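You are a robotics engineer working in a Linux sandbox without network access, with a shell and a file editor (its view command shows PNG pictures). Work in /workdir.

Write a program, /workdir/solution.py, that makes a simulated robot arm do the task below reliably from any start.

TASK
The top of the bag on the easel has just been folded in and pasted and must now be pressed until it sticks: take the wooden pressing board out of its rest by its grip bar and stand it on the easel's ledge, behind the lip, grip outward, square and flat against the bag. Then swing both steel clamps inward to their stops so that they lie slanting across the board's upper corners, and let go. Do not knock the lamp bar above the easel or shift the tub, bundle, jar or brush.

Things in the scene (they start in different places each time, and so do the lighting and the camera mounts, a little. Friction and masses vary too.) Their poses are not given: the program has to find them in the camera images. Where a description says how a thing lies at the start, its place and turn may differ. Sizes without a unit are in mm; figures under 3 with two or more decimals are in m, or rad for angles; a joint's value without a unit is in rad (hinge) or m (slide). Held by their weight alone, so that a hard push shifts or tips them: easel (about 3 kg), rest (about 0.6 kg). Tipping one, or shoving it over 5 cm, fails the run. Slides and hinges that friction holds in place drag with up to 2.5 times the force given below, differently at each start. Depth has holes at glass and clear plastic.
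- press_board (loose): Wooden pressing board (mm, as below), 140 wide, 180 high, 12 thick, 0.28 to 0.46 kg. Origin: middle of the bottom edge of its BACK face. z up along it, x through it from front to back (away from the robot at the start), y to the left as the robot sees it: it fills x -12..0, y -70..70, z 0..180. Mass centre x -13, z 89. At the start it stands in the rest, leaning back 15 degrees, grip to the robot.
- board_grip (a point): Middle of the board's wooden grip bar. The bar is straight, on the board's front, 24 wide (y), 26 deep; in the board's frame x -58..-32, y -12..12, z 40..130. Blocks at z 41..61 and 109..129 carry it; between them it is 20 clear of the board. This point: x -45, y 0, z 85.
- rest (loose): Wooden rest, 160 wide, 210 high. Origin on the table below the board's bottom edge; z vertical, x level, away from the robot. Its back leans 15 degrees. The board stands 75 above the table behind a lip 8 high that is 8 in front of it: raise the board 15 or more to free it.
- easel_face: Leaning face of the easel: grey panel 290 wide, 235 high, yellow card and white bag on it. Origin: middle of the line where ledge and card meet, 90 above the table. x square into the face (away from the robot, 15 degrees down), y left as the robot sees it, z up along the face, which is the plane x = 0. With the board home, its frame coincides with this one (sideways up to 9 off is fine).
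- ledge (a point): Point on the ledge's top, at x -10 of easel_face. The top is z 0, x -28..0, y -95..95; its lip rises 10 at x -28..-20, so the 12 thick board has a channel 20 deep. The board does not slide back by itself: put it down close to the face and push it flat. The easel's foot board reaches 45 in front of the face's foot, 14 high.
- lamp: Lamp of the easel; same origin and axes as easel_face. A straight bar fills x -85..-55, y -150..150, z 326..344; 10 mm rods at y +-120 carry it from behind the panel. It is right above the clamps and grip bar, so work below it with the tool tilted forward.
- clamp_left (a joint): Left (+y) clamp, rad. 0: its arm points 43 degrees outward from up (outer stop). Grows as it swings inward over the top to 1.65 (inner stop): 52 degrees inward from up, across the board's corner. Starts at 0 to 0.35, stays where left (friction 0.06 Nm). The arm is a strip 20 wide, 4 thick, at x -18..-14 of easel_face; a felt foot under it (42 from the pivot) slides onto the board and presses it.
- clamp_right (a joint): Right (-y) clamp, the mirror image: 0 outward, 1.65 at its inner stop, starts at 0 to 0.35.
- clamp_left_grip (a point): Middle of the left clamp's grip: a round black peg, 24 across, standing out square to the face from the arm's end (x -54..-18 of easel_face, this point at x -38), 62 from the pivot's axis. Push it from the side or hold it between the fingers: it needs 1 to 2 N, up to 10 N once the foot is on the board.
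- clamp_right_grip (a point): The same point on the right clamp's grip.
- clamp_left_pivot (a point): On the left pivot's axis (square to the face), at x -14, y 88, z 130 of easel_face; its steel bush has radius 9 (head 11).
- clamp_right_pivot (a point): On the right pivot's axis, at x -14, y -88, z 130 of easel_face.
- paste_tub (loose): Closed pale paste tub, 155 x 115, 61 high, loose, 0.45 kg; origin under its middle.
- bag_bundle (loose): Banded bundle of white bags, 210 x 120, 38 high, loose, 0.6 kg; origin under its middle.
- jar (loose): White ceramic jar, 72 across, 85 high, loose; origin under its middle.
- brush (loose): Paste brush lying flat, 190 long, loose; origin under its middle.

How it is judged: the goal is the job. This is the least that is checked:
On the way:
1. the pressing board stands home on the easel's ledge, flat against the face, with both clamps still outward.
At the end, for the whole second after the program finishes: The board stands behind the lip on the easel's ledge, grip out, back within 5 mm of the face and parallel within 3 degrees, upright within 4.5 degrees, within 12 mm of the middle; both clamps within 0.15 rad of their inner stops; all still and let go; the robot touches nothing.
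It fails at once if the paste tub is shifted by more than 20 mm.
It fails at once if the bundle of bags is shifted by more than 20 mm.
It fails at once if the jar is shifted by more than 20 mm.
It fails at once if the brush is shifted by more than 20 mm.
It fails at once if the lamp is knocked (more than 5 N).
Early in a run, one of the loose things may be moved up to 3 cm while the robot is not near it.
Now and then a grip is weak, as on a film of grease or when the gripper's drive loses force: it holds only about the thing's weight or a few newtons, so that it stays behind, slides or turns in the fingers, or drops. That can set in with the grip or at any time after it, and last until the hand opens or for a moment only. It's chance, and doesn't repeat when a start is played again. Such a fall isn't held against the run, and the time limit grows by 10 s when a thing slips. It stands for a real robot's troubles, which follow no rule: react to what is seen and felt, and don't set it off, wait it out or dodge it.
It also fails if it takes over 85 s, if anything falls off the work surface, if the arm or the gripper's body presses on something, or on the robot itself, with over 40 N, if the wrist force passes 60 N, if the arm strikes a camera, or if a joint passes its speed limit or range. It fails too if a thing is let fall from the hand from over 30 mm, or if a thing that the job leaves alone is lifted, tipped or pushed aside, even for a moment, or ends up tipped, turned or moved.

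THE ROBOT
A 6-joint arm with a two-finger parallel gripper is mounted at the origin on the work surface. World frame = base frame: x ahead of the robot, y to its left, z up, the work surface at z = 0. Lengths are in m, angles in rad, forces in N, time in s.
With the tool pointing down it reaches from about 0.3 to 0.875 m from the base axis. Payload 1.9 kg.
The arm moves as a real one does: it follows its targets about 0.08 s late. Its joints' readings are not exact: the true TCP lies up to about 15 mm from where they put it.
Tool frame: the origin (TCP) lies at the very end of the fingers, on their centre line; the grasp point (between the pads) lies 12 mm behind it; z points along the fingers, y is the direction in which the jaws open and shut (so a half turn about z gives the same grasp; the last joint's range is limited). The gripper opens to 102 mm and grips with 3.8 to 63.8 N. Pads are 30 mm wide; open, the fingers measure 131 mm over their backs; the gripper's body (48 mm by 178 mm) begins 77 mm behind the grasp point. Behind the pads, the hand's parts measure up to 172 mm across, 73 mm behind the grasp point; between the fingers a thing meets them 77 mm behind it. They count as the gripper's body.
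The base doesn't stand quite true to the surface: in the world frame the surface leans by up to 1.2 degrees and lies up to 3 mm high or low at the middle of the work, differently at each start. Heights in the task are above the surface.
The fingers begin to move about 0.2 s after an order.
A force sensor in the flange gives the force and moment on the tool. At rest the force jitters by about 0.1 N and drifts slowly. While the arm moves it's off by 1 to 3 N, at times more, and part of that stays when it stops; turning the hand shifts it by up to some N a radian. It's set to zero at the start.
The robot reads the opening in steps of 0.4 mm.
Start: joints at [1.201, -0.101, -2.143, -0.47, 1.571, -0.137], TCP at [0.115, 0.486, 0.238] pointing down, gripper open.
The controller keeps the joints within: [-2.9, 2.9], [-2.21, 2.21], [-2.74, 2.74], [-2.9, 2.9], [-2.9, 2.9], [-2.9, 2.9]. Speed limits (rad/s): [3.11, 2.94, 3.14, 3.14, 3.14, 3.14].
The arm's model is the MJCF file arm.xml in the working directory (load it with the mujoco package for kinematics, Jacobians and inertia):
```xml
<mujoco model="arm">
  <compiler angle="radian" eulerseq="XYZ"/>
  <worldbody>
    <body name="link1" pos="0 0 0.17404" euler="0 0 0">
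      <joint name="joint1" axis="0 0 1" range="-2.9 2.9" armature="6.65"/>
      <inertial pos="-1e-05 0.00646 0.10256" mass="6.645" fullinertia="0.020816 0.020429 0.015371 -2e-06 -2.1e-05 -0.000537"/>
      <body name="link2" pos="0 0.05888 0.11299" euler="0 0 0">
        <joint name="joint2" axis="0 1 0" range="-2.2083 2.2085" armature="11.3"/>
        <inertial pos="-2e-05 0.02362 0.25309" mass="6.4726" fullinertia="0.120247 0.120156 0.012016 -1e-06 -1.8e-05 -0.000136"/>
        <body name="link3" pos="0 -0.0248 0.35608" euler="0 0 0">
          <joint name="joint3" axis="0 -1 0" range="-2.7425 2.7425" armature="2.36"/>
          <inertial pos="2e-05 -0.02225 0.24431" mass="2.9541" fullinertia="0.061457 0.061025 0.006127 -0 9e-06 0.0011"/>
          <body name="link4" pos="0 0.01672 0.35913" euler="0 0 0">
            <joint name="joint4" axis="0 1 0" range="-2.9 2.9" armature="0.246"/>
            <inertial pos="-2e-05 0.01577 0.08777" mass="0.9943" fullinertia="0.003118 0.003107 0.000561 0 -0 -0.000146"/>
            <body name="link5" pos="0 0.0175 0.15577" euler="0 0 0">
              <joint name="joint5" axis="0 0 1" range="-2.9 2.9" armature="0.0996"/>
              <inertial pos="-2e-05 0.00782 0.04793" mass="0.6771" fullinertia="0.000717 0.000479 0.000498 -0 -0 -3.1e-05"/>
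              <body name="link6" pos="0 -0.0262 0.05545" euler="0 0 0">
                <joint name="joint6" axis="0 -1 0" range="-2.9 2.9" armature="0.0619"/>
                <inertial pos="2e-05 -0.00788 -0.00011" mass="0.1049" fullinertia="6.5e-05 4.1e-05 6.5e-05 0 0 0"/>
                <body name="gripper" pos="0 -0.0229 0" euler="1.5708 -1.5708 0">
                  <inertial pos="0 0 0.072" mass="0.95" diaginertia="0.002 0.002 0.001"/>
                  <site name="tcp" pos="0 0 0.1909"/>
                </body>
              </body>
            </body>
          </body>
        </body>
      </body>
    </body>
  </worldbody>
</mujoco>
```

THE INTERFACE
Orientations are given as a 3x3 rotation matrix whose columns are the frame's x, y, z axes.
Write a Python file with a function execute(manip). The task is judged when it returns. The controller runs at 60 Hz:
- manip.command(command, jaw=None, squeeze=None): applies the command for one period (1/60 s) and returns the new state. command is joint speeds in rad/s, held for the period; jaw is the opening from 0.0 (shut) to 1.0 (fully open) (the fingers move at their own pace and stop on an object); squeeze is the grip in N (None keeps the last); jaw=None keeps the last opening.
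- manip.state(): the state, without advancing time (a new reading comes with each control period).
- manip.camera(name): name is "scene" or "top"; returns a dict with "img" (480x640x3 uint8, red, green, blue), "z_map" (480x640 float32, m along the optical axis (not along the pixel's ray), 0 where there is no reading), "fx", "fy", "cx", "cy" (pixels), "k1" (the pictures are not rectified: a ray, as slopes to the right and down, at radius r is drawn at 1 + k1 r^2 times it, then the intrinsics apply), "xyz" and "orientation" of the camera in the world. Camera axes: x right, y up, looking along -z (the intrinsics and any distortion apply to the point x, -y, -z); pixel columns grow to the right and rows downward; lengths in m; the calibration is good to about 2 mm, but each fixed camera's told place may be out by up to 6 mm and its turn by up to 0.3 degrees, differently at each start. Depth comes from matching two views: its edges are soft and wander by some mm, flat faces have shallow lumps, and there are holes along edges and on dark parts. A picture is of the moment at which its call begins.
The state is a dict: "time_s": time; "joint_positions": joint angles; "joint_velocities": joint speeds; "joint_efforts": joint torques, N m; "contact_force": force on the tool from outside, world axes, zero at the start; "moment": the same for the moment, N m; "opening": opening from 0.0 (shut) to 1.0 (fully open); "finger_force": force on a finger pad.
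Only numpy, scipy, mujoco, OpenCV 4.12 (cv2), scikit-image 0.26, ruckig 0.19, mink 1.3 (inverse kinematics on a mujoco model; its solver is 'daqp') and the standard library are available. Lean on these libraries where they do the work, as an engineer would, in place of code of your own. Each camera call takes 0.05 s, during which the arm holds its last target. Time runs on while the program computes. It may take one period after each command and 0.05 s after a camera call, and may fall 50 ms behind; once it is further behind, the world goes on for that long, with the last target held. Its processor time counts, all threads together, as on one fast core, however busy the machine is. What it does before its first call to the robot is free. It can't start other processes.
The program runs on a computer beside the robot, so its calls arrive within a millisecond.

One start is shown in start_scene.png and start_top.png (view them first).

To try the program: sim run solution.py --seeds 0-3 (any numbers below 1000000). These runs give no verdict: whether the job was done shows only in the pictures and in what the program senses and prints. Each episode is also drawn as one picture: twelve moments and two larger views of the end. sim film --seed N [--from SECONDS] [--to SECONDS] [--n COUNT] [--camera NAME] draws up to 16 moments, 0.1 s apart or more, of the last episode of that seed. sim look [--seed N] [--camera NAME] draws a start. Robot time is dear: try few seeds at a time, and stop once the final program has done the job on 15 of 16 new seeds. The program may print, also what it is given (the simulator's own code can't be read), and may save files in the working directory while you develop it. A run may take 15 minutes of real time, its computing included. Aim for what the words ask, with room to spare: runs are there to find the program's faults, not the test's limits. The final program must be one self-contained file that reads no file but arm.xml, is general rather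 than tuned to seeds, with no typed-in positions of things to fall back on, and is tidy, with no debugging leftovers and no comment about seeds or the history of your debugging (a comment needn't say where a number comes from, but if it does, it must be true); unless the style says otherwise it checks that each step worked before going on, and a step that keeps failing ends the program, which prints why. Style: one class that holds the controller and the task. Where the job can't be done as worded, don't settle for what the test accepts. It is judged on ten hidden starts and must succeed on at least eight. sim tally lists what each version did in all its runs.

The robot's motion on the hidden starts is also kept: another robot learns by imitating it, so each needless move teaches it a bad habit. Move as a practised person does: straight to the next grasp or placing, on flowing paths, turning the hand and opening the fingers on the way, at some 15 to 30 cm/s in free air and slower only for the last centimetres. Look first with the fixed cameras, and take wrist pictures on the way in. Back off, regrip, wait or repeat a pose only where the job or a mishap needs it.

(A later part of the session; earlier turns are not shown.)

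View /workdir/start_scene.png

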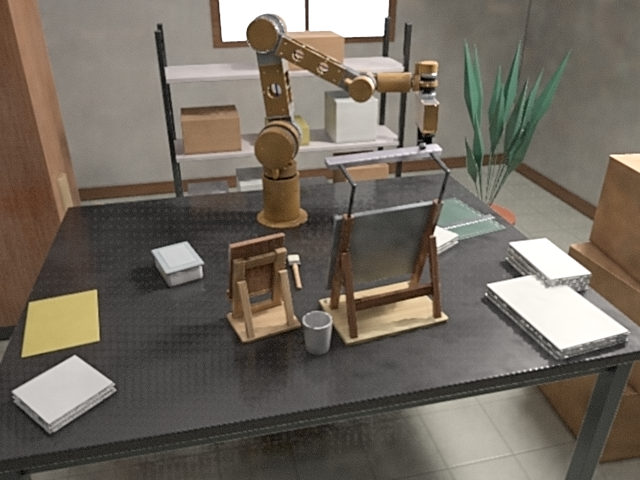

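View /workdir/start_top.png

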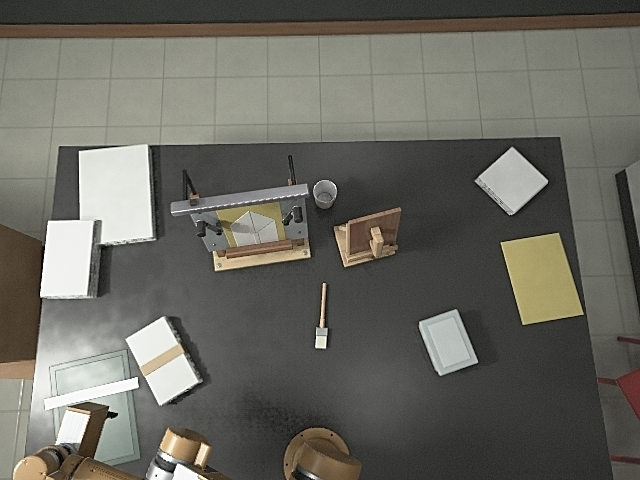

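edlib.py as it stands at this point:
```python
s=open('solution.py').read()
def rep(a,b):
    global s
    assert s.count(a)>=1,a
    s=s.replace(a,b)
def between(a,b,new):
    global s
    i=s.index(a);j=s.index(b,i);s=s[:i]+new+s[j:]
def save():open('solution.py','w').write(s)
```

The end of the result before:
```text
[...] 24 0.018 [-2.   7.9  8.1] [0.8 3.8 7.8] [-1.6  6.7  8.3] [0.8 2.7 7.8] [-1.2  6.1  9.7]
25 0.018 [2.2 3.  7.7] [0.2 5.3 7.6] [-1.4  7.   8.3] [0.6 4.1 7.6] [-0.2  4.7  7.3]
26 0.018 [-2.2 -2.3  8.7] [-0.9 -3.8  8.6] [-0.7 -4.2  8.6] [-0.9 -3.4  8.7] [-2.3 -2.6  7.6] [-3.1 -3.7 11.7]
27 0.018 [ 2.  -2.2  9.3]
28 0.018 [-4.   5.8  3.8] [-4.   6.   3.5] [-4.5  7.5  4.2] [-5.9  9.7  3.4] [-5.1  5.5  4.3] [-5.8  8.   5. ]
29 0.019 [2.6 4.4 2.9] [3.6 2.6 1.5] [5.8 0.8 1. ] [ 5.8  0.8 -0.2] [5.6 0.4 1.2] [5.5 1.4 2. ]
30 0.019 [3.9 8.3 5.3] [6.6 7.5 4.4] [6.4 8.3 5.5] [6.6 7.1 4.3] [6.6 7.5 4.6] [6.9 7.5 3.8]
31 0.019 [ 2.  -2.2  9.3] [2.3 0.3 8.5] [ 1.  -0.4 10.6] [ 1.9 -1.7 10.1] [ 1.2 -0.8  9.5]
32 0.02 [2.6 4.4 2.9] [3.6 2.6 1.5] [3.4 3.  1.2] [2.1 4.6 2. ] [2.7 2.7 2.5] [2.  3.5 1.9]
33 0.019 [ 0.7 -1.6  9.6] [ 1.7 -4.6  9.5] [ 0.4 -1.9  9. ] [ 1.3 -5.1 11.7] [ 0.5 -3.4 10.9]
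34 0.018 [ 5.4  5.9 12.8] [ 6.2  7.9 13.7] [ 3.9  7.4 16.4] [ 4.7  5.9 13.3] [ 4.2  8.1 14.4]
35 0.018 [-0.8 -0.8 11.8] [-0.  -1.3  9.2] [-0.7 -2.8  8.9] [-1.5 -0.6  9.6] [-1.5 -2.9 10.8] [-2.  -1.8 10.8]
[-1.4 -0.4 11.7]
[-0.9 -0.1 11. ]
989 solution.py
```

```bash
cd /workdir; sed -n 1,50p solution.py; sed -n '/# --* free room/,$p' solution.py
```

```text
"""Stand the pressing board on the easel and swing both clamps across it.

Things are found by fitting box models to the top camera's depths and colour edges, and all
poses are kept in the frame of those pictures. The gripper's body is found the same way, which
tells how far off the arm's own readings are. Contacts are finished by touch.
"""
import itertools

import cv2
import mink
import mujoco
import numpy as np
import ruckig
from numpy.linalg import inv, norm
from scipy.interpolate import BSpline
from scipy.spatial.transform import Rotation

MM = 1e-3
DEG = np.pi / 180
DT = 1 / 60
LAG = 0.08               # of the arm behind its targets
JAW_RANGE = 102 * MM
FREE_SPEED = 0.28
NEAREST = 0.43           # of the tilted tool to the base axis, before the elbow folds shut
LEAN = 15 * DEG
GRIP_TILT = 55 * DEG     # of the tool from square to the board
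LEAST_TILT = 38 * DEG    # with a flatter grip the arm cannot bring the board to the ledge
CLAMP_OUT = 43 * DEG     # of a clamp's arm from upright, at its outer stop
CLAMP_STOP = 1.65
LEFT, RIGHT = 1, -1
CELL = 10 * MM           # of the height map, which is MAP_CELLS square about the base
MAP_CELLS = 200

# How far, in mm, each round of a fit searches.
REACHES = (10, 7, 5, 4, 3, 3)
# Ways in which a fit may move a model: rows of (shift, turn) in the model's own frame.
ANY = np.eye(6)
SHIFT = ANY[:3]
PINCHED = ANY[[0, 1, 2, 4, 5]]
STANDING = np.vstack([SHIFT, [0, 0, 0, -np.sin(LEAN), 0, np.cos(LEAN)]])
SLIDING = np.vstack([[np.cos(LEAN), 0, np.sin(LEAN), 0, 0, 0], ANY[1], STANDING[3]])


def frame(xyz=(0, 0, 0), turn=(0, 0, 0)):
    """4x4 pose from a place in mm and a rotation vector."""
    T = np.eye(4)
    T[:3, :3] = Rotation.from_rotvec(np.array(turn, float)).as_matrix()
    T[:3, 3] = np.array(xyz) * MM
    return T

    # ------------------------------------------------------------ free room

    def cells(self, points):
        """Height map indices of points, and their heights above the table."""
        points = apply(inv(self.table), points)
        index = np.clip((points[:, :2] / CELL + MAP_CELLS / 2).astype(int), 0, MAP_CELLS - 1)
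        return tuple(index.T), points[:, 2]

    def map_scenery(self, board):
        """Enter all that the picture shows, but for the arm and the board, in the height map."""
        ignored = np.zeros((480, 640), np.uint8)
        pixels, depths = self.project(self.skeleton(self.state["joint_positions"]))
        for k, radius in enumerate((0.12, 0.13, 0.12, 0.1, 0.08, 0.08)):
            width = int(2 * radius * self.shot["fx"] / depths[k:k + 2].min())
            cv2.line(ignored, *np.rint(pixels[k:k + 2]).astype(int).tolist(), 1, width)
        for body in (apply(self.hand_now, HAND_HULL), apply(board, BOARD["edges"][:, 0])):
            hull = cv2.convexHull(np.rint(self.project(body)[0]).astype(np.int32))
            cv2.fillConvexPoly(ignored, hull, 1)
            cv2.polylines(ignored, [hull], True, 1, 11)
        height = cv2.medianBlur(np.nan_to_num(self.heights()).astype(np.float32), 3)
        coloured = self.hue_and_saturation()[1] > 70
        height[coloured] = np.maximum(height[coloured], 12 * MM)    # the depths can miss a thin handle
        seen = (ignored == 0) & (height > -0.03) & (self.depth > 0)
        seen[::2] = seen[:, ::2] = False
        index, _ = self.cells(self.cloud[seen])
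        self.scenery[index] = 0
        np.maximum.at(self.scenery, index, height[seen])

    def above_scenery(self, points, margin=5 * MM):
        (i, j), height = self.cells(points)
        return np.all(height > cv2.dilate(self.scenery, np.ones((3, 3)))[i, j] + margin)

    def trace(self, poses, joints, held=None):
        """The joints at the end of a glide, or None if the arm cannot make it or something is in the way."""
        if joints is None:
            return None
        length, pose_at, _ = curve_through([self.hand_at(joints), *poses])
        for s in np.linspace(0, length, 2 + int(length / 0.03))[1:]:
            pose = pose_at(s)
            joints = self.solve(pose, joints, 3)
            miss = inv(pose) @ self.hand_at(joints)
            reached = norm(miss[:3, 3]) < 3 * MM and norm(rotvec(miss)) < 2 * DEG
            if not (reached and abs(joints[3]) < 2.5 and 0.4 < joints[4] < 2.7):
                return None
            wrist = self.skeleton(joints)[3:]
            wrist = np.vstack([wrist, (wrist[:-1] + wrist[1:]) / 2])
            points = [apply(pose, HAND_HULL), (wrist[:, None] + LINK_HULL).reshape(-1, 3)]
            if held is not None:
                points.append(apply(pose @ held, BOARD_BACK))
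            if not self.above_scenery(np.vstack(points)):
                return None
        return joints

    def route(self, start, goal, outline):
        """Poses between two: on the straight line, but with the outline (points in the tool's frame)
        drawn back from the easel and the rest, and not too near the base."""
        count = int(norm((goal - start)[:3, 3]) / 0.1)
        way = []
        for share in np.arange(1, count + 1) / (count + 1):
            via = frame(turn=share * rotvec(goal @ inv(start))) @ start
            via[:3, 3] = (1 - share) * start[:3, 3] + share * goal[:3, 3]
            way.append(self.drawn_back(via, outline))
        return way

    def drawn_back(self, pose, outline):
        """The easel's clearance allows for its having been moved since it was last seen."""
        pose = pose.copy()
        for thing, half_width, clearance in ((self.easel, 0.21, 0.05), (self.rest, 0.11, 0.025)):
            level = thing @ frame(turn=(0, -LEAN, 0))
            x, y, _ = apply(inv(level) @ pose, outline).T
            if y.min() < half_width and y.max() > -half_width:
                pose[:3, 3] -= level[:3, 0] * max(0, x.max() + clearance)
        pose[:2, 3] *= max(1, NEAREST / norm(pose[:2, 3]))
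        return pose

    # ---------------------------------------------------------------- board

    def survey(self):
        for _ in range(3):
            self.look()
            self.table = self.find_table()
            self.easel, self.board = self.find_easel(), self.find_standing_board()
            if self.easel is not None and self.board is not None:
                self.rest = self.board
                self.map_scenery(self.board)
                return
        raise Failure("the easel or the board is not to be seen")

    def hand_for(self, board):
        return board @ inv(self.held)

    def grip_tilt(self):
        return np.arctan2(-self.held[2, 2], self.held[2, 0])

    def is_standing(self, board):
        """Is it up in the rest or on the easel, leaning about as they do?"""
        return self.cells(board[None, :3, 3])[1][0] > 0.055 and any(
            norm(rotvec(inv(thing) @ board)) < 20 * DEG for thing in (self.rest, self.easel))

    def board_is_home(self, covers=()):
        """Tilted, askew or on the lip, the board would stand out from the face on the whole."""
        self.easel = self.fit(EASEL, self.easel, SLIDING, [(WHOLE_HAND, self.hand_now), (BOARD, self.easel)])[0]
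        board = self.best_fit(BOARD, [self.easel], SHIFT, [*self.board_covers(), *covers], 0.45)
        if board is None:
            return False
        x, y, z = apply(inv(self.easel), board[:3, 3]) / MM
        return x > -4 and abs(y) < 9 and abs(z) < 14

    def close_on(self, grip):
        """Go in along the tool's axis and close on the grip bar. Returns whether the grip is firm."""
        pose = self.board @ grip
        far = norm((pose - self.hand)[:3, 3]) > 45 * MM
        self.travel([backed(pose, 40), pose] if far else [pose], 0.15)
        self.set_jaw(0, 60)
        firm = self.wait(0.8, lambda: self.state["finger_force"] > 40)
        if not self.gripping:
            raise Mishap("the fingers missed the grip bar")
        # The pads centre the bar and turn it square; only an error along them stays.
        error = (inv(self.board) @ self.hand_now - grip)[:3, 3] / MM
        self.held = inv(frame(error * [1, 0, 1]) @ grip)
        return firm

    def has_slipped(self, gripped):
        change = inv(gripped) @ self.held
        return norm(change[[0, 2], 3]) > 9 * MM or norm(rotvec(change)) > 4 * DEG

    def update_standing_board(self):
        board = self.find_standing_board(self.board_covers())
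        if board is None:
            board = self.best_fit(BOARD, [self.board], ANY, self.board_covers())
        if board is None:
            raise Mishap("the board is no longer where it was")
        self.board = board
        if norm((board - self.rest)[:3, 3]) < 0.06:
            self.rest = board

    def take_standing_board(self):
        """Grip the board and raise it clear of the lip. Returns the way on, away from its stand."""
        grip = grip_pose(GRIP_TILT)
        before = backed(self.board @ grip, 105)
        self.travel(self.route(self.hand, before, FINGER_TIPS) + [before])
        self.look()
        if not self.update_hand(first=True):
            raise Mishap("the hand is not where it was sent")
        for _ in range(3):
            self.update_standing_board()
            lifted = self.close_on(grip) and self.glide([self.hand_for(self.board @ frame((-2, 0, 28)))],
                                                        0.15, stop=self.guard())
            self.look()
            gripped = self.held
            if not (self.gripping and self.update_held(slides_mm=(0, 22))):
                break
            if lifted and not self.has_slipped(gripped):
                self.held = gripped
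                self.update_easel(self.hand_now @ gripped)
                return [self.hand_for(self.board @ frame((-50, 0, 30)))]
            if not self.is_standing(self.hand_now @ self.held):
                break
            print("Gripping again: the grip was weak.")
            self.set_down(self.board, -self.board[:3, 2])
            self.wait(0.2)
            self.look()
        raise Mishap("the board did not come up with the hand")

    def set_down(self, board, down):
        """Lower the held board to a pose in which it is borne, and open the fingers."""
        above = (board - self.hand_now @ self.held)[:3, 3] @ down / MM
        if above > 6:
            self.glide([self.hand_for(frame(-4 * down) @ board)], 0.1, 0.02, self.guard())
        self.touch(down, 2.5, 14)
        self.let_go()
        self.board = board

    def carry_board(self, way):
        """Bring the board before the ledge, and see there just how it and the easel stand."""
        start = way[-1] if way else self.hand
        side = np.clip(apply(inv(self.easel), start[:3, 3])[1] / MM, -25, 25)
        outline = apply(self.held, BOARD_BACK)
        last_via = self.drawn_back(self.hand_for(self.easel @ frame((-85, side, 24))), outline)
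        self.travel([*way, *self.route(start, last_via, outline), last_via,
                     self.hand_for(self.easel @ frame((-66, 0, 24)))], 0.25)
        self.look()
        self.update_hand()
        gripped = self.held
        if self.update_held() and not self.has_slipped(gripped):
            # The picture is sure sideways; in the other directions it is about as good as what was known.
            change = inv(gripped) @ self.held
            self.held = gripped @ frame(change[:3, 3] / MM * [0.6, 1, 0.5], 0.5 * rotvec(change))
        elif not self.update_held((-12, 0, 12), (-10, 0, 15)) or self.grip_tilt() < LEAST_TILT:
            raise Mishap("the board has turned in the fingers")
        self.update_easel(self.hand_now @ self.held)

    def seat_board(self):
        """Put the board down close to the face, foot first, and push it flat with an easy grip."""
        def foot_at(x, z):
            return self.hand_for(self.easel @ frame((x, 0, z), (0, -1 * DEG, 0)))
        inward, _, up = self.easel[:3, :3].T
        way = [foot_at(-30, 24), foot_at(-3, 24), foot_at(-3, 12), foot_at(-3, 4)]
        self.glide(way, 0.12, 0.02, self.guard(10, 1.5))
        if abs((way[-1] - self.hand)[:3, 3] @ inward) > 4 * MM:
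            raise Mishap("the board met something or slipped on its way to the ledge")
        self.touch(-up, 3, 30)
        self.set_jaw(0, 20)
        self.touch(inward, 5, 20, 0.01)
        self.look()
        if not self.board_is_home():
            raise Mishap("the board is not flat on the ledge")
        self.let_go()

    # ------------------------------------------------------------- recovery

    def way_over(self, start, goal, height_mm):
        """Up from one pose, across at a height, and down onto another."""
        ends = [raised(T, max(0, height_mm - T[2, 3] / MM)) for T in (start, goal)]
        middle = frame(turn=rotvec(goal @ inv(start)) / 2) @ start
        middle[:3, 3] = (ends[0] + ends[1])[:3, 3] / 2
        middle[:2, 3] *= np.mean([norm(T[:2, 3]) for T in ends]) / norm(middle[:2, 3])
        return [ends[0], middle, ends[1], goal]

    def way_free(self, board, grip):
        """Lifts a lying board, drawing it out from under the easel or the rest as far as it takes."""
        for back, up in itertools.product(range(0, 121, 20), (35, 55)):
            lift = frame(-back * (self.easel @ frame(turn=(0, -LEAN, 0)))[:3, 0] + [0, 0, up])
            if self.above_scenery(apply(lift @ board, BOARD_BACK)):
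                return [frame(-0.2 * back * self.easel[:3, 0] + [0, 0, up]) @ board @ grip, lift @ board @ grip]
        return [raised(board @ grip, 35), raised(board @ grip, 70)]

    def plan_reach(self, board, grip, joints):
        """A clear way to just before a grip on a lying board, and the joints at the grip."""
        pose = board @ grip
        if self.above_scenery(apply(pose, HAND_HULL)):
            for height in (150, 250):
                way = self.way_over(self.hand_at(joints), backed(pose, 60), height)
                end = self.trace([pose], self.trace(way, joints))
                if end is not None:
                    return way, end
        return None

    def plan_fetch(self, board, joints):
        """A grip on a lying board that suits the easel, the way to it and the way to bring the board upright."""
        for grip in (grip_pose(GRIP_TILT), grip_pose(45 * DEG)):
            reach = self.plan_reach(board, grip, joints)
            if reach is None:
                continue
            free = self.way_free(board, grip)
            up, lifted = free[-1], self.trace(free, reach[1])
            for share, height in itertools.product((0.5, 0, 1), (150, 200)):
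                turn = (1 - share) * bearing(up) + share * bearing(self.easel)
                upright = frame(turn=(0, 0, turn)) @ frame((480, 0, height), (0, LEAN, 0)) @ grip
                upright = self.drawn_back(upright, apply(inv(grip), BOARD_BACK))
                way = [raised(up, height - 20), upright]
                if self.trace(way, lifted, inv(grip)) is not None:
                    return grip, reach[0], free + way
        return None

    def lay_down(self):
        """Lay the held board on a free part of the table, turned so that it can be gripped anew."""
        def lying(turn, radius, heading):
            middle = frame(turn=(0, 0, turn)) @ frame((radius, 0, 0), (0, 0, heading))
            return self.table @ middle @ frame((-85, 0, 0), (0, np.pi / 2, 0))

        def effort(spot):
            hand = self.hand_for(spot)
            return norm((hand - start)[:3, 3]) + 0.1 * norm(rotvec(hand @ inv(start)))
        start = self.hand
        spots = [lying(*place) for place in itertools.product(
            np.arange(-1.2, 1.21, 0.08), range(380, 580, 30), np.array([0, 45, -45, 80, -80, 115, -115]) * DEG)]
        spots = [spot for spot in spots if self.above_scenery(apply(spot, BOARD_BACK), -8 * MM)
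                 and self.above_scenery(apply(spot @ grip_pose(45 * DEG), HAND_HULL))]
        for spot in sorted(spots, key=effort)[:60]:
            hover = raised(self.hand_for(spot), 25)
            for height in (130, 190):
                way = self.way_over(start, hover, height)
                joints = self.trace(way, self.target, self.held)
                if joints is not None and self.plan_fetch(spot, self.trace([backed(hover, 35)], joints)):
                    self.travel(way, 0.2)
                    self.set_down(spot, -self.table[:3, 2])
                    self.travel([backed(self.hand, 60)], 0.2)
                    return
        raise Failure("there is no room to lay the board down for a new grip")

    def grip_lying_board(self, grip):
        if not self.close_on(grip):
            self.let_go()
            raise Mishap("the grip was weak")

    def take_fallen_board(self):
        """Pick the board up from where it lies. Returns the way on, which brings it upright."""
        plan = self.plan_fetch(self.board, self.target)
        if plan is None:
            self.move_fallen_board()
            plan = self.plan_fetch(self.board, self.target)
        if plan is None:
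            raise Mishap("the board does not lie as it was put down")
        grip, way_in, way_out = plan
        self.travel(way_in)
        self.grip_lying_board(grip)
        self.travel(way_out, 0.2)
        return []

    def move_fallen_board(self):
        """Take the board with any grip that has room, and lay it down where a better one has."""
        for tilt, half_turn in itertools.product((0, -15, 15, -30, 30, -45), (0, np.pi)):
            grip = grip_pose(tilt * DEG) @ frame(turn=(0, 0, half_turn))
            reach = self.plan_reach(self.board, grip, self.target)
            if reach is not None:
                self.travel(reach[0])
                self.grip_lying_board(grip)
                self.travel(self.way_free(self.board, grip), 0.12)
                self.lay_down()
                return
        raise Failure("the board lies where the hand cannot get at its grip bar")

    def regroup(self):
        """After a mishap, find out where the board is, and get ready to go on from there."""
        self.wait(0.5)
        if self.held is not None and self.gripping:
            self.regroup_with_board()
        else:
            self.search_board()

    def regroup_with_board(self):
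        """Lift the board free of any lip and draw it back; lay it down if it has turned too far."""
        self.set_jaw(0, 60)
        self.look()
        self.update_hand()
        # A board that already hung flat below the hand has no cause to turn further.
        if not self.update_held(range(-15, 106, 15), (0, 20)) and (self.hand_now @ self.held)[2, 0] > -0.8:
            self.travel([self.drawn_back(raised(self.hand, 30), apply(self.held, BOARD_BACK))], 0.1)
            raise Mishap("the board cannot be made out in the fingers")
        board = self.hand_now @ self.held
        height = self.cells(apply(board, BOARD_BACK))[1].min() / MM
        if board[2, 0] < -0.8 and height < 45:
            self.touch(-self.table[:3, 2], 2, height + 10, 0.03)
            self.search_board()
            return
        self.update_easel(board)
        self.map_scenery(board)
        up = raised(self.hand, np.clip(128 - height, 5, 50))
        self.travel([up, raised(up, 5), self.drawn_back(raised(up, 5), apply(self.held, BOARD_BACK))], 0.12)
        if self.grip_tilt() < LEAST_TILT:
            self.lay_down()

    def search_board(self):
        """Take the hand out of the camera's way and find the board wherever it has got to."""
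        def on_easel():
            starts = [self.easel @ frame((-8, y, 5)) for y in (-20, 0, 20)]
            return self.best_fit(BOARD, starts, ANY, self.board_covers(), 0.8)
        self.let_go()
        aside = frame(turn=(0, 0, bearing(self.hand))) @ tool((300, 0, 350), np.pi / 2)
        self.glide([backed(self.hand, 70), aside], stop=self.guard())
        for find in (self.find_standing_board, self.find_fallen_board, on_easel) * 2:
            self.look()
            board = find()
            if board is not None:
                self.board = board
                self.update_easel(board)
                self.map_scenery(board)
                return
        raise Failure("the board has fallen out of sight or onto its grip bar")

    # --------------------------------------------------------------- clamps

    @staticmethod
    def peg(side, angle):
        """In the easel's frame: the foot of a clamp's peg, z along its arm."""
        return frame((0, 88 * side, 130), (side * (angle - CLAMP_OUT), 0, 0)) @ frame((0, 0, 62))

    def pusher(self, side, angle, out=0.0, behind=0):
        """The shut fingers with their back at the peg's outer side; out 1 draws them clear in front of it."""
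        roll = 0.5 * side * (angle - CLAMP_OUT)
        at_peg = self.easel @ frame(self.peg(side, angle)[:3, 3] / MM, (roll, 0, 0))
        return at_peg @ tool((-33 - 50 * out, side * (21 + behind), 12 * out - 5), (36 + 9 * out) * DEG)

    def go_and_inspect(self, way):
        """Move on, shutting the fingers once they are clear. Returns both clamps' angles as seen from there."""
        def shut_fingers():
            if apply(inv(self.easel), self.hand[:3, 3])[0] < -0.072:
                self.set_jaw(0, 30)
        for _ in range(3):
            if self.glide(way, stop=self.guard(10, 0.9), on_way=shut_fingers):
                break
            way = [backed(self.hand, 40), backed(way[-1], 30), way[-1]]
        else:
            raise Failure("the hand keeps meeting something in front of the easel")
        for _ in range(3):
            self.look()
            self.update_hand()
            angles = {side: self.clamp_angle(side) for side in (LEFT, RIGHT)}
            home = self.board_is_home([(CLAMP, self.easel @ self.peg(side, angle))
                                       for side, angle in angles.items() if angle is not None])
            if home and None not in angles.values():
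                return angles
        if home:
            raise Failure("a clamp is not to be seen")
        raise Mishap("the board does not stand home on the ledge")

    def before_peg(self, side, angle):
        return self.pusher(side, max(0, angle - 0.1), 1, 12)

    def swing_clamp(self, side, angle):
        """Push a clamp round from an angle until its stop is felt. Returns the way out again."""
        start, end = max(0, angle - 0.1), CLAMP_STOP - 0.07
        arc = [self.pusher(side, a) for a in np.linspace(min(start + 0.1, end - 0.1), end, 8)]
        if self.glide([self.pusher(side, start, 0, 12), *arc], 0.14, 0.02, self.guard(16, 3)):
            self.touch(-side * (self.easel @ self.peg(side, CLAMP_STOP))[:3, 1], 4, 14)
        reached = apply(inv(self.easel), self.hand[:3, 3]) / MM
        angle = np.arctan2(88 - side * reached[1], reached[2] - 130) + CLAMP_OUT + 0.3
        return [self.pusher(side, min(angle, CLAMP_STOP), out, 10) for out in (0.1, 0.75, 1.1)]

    def close_clamps(self, angles):
        """Starts with the hand before the left peg."""
        def is_open(side):
            return angles[side] < CLAMP_STOP - 0.08
        side, angle = LEFT, 0
        for _ in range(6):
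            way = self.swing_clamp(side, angle)
            if is_open(-side):
                side, angle = -side, angles[-side]
                angles = self.go_and_inspect([*way, self.before_peg(side, angle)])
                continue
            angles = self.go_and_inspect(way)
            if not (is_open(LEFT) or is_open(RIGHT)):
                return
            side = min(angles, key=angles.get)
            angle = angles[side]
            angles = self.go_and_inspect([self.before_peg(side, angle)])
        raise Failure("a clamp does not go to its inner stop")

    # ------------------------------------------------------------------ job

    def place_board(self):
        """Get the board home. Ends before the left clamp and returns both clamps' angles."""
        trouble = None
        for _ in range(7):
            try:
                if trouble:
                    self.regroup()
                way = []
                if self.held is None:
                    way = self.take_standing_board() if self.is_standing(self.board) else self.take_fallen_board()
                self.carry_board(way)
                self.seat_board()
                return self.go_and_inspect([backed(self.hand, 65), backed(self.hand, 100), self.before_peg(LEFT, 0)])
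            except Mishap as mishap:
                trouble = mishap
                print(f"Trying again: {mishap}.")
        raise Failure(f"the board could not be put on the easel: {trouble}")

    def run(self):
        self.survey()
        self.set_jaw(60)
        self.close_clamps(self.place_board())


def execute(manip):
    try:
        BoardPresser(manip).run()
        print("Done: the board is home and both clamps are at their stops.")
    except (Failure, Mishap) as why:
        print(f"Stopped: {why}.")
```

```bash
cd /workdir; python - <<'E'
from edlib import *
rep('''            if home and None not in angles.values():
                return angles
        if home:
            raise Failure("a clamp is not to be seen")
        raise Mishap("the board does not stand home on the ledge")
''','''            if home and None not in angles.values():
                break
        if not home:
            raise Mishap("the board does not stand home on the ledge")
        return {side: angle or 0.0 for side, angle in angles.items()}    # an unseen clamp counts as open
''')
save()
E
sim run solution.py --seeds 100-107
```

```text
seed 100: ran (21.52 s)
  peaks (forces smoothed over 0.04 s; joint_speed as a share of its limit): {'wrist_N': 13.08, 'joint_speed': 0.44}
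  printed:
    Done: the board is home and both clamps are at their stops.
seed 101: ran (20.04 s, 0.06 s of it while the program computed)
  peaks (forces smoothed over 0.04 s; joint_speed as a share of its limit): {'wrist_N': 11.77, 'joint_speed': 0.51}
  printed:
    Done: the board is home and both clamps are at their stops.
seed 102: ran (19.92 s)
  peaks (forces smoothed over 0.04 s; joint_speed as a share of its limit): {'wrist_N': 11.4, 'joint_speed': 0.52}
  printed:
    Done: the board is home and both clamps are at their stops.
seed 103: ran (20.27 s)
  peaks (forces smoothed over 0.04 s; joint_speed as a share of its limit): {'wrist_N': 14.45, 'joint_speed': 0.46}
  printed:
    Done: the board is home and both clamps are at their stops.
seed 104: ran (20.42 s)
  peaks (forces smoothed over 0.04 s; joint_speed as a share of its limit): {'wrist_N': 11.06, 'joint_speed': 0.43}
  printed:
    Done: the board is home and both clamps are at their stops.
seed 105: ran (20.68 s)
  peaks (forces smoothed over 0.04 s; joint_speed as a share of its limit): {'wrist_N': 14.25, 'joint_speed': 0.36}
  printed:
    Done: the board is home and both clamps are at their stops.
seed 106: ran (36.58 s, 0.05 s of it while the program computed)
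  peaks (forces smoothed over 0.04 s; joint_speed as a share of its limit): {'wrist_N': 20.9, 'joint_speed': 0.48}
  printed:
    Trying again: the board does not stand home on the ledge.
    Trying again: the hand met something or the grip gave way.
    Done: the board is home and both clamps are at their stops.
seed 107: ran (27.53 s, 0.05 s of it while the program computed)
  peaks (forces smoothed over 0.04 s; joint_speed as a share of its limit): {'wrist_N': 17.39, 'joint_speed': 0.38}
  printed:
    Gripping again: the grip was weak.
    Trying again: the board is not flat on the ledge.
    Done: the board is home and both clamps are at their stops.
seed 100 drawn, picture: /workdir/pics/film_57_100.png
seed 101 drawn, picture: /workdir/pics/film_57_101.png
seed 102 drawn, picture: /workdir/pics/film_57_102.png
seed 103 drawn, picture: /workdir/pics/film_57_103.png
seed 104 drawn, picture: /workdir/pics/film_57_104.png
seed 105 drawn, picture: /workdir/pics/film_57_105.png
seed 106 drawn, picture: /workdir/pics/film_57_106.png
seed 107 drawn, picture: /workdir/pics/film_57_107.png
8 run
```

View /workdir/pics/film_57_106.png

```bash
cd /workdir; sim tally | tail -3; sim film --seed 107 --from 3 --to 18 --n 16 --camera top; sim film --seed 106 --from 7 --to 14.5 --n 16 --camera top
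```

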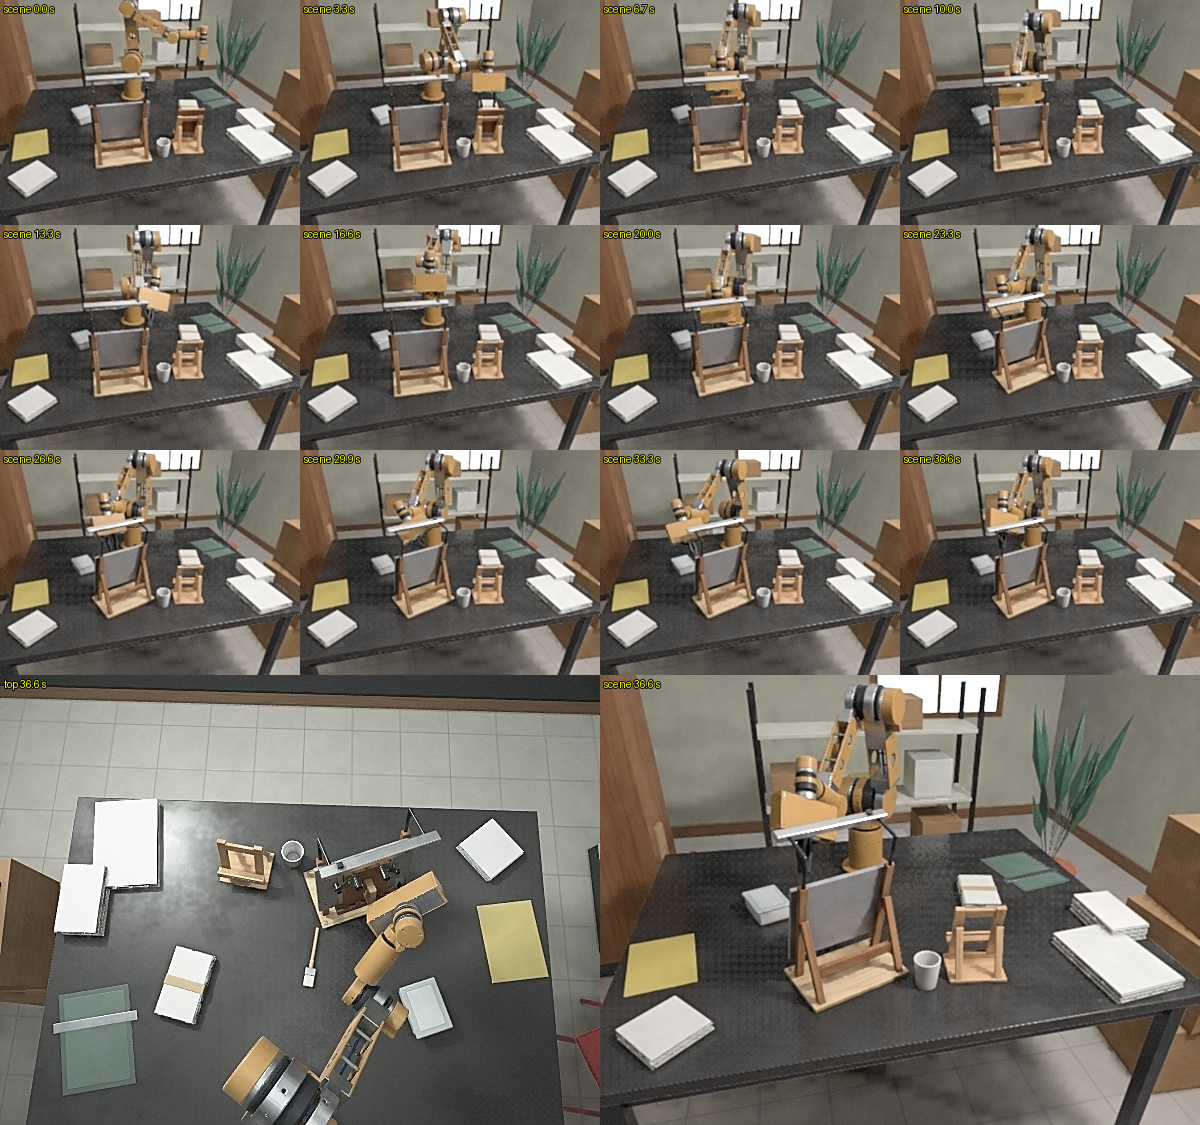

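```text
version 7, dev.py: 8 runs, on seeds 0,5,10-11; peak wrist force 28 N, highest fall 0 mm, largest shift of a thing to be left alone 24 mm
version 8, inj.py: 14 runs, on seeds 8,12-22; peak wrist force 21 N, highest fall 103 mm, largest shift of a thing to be left alone 34 mm
version 9, solution.py as it stands: 8 runs, on seeds 100-107; peak wrist force 21 N, highest fall 0 mm, largest shift of a thing to be left alone 1 mm
picture: /workdir/pics/part_2_107.png
picture: /workdir/pics/part_3_106.png
```

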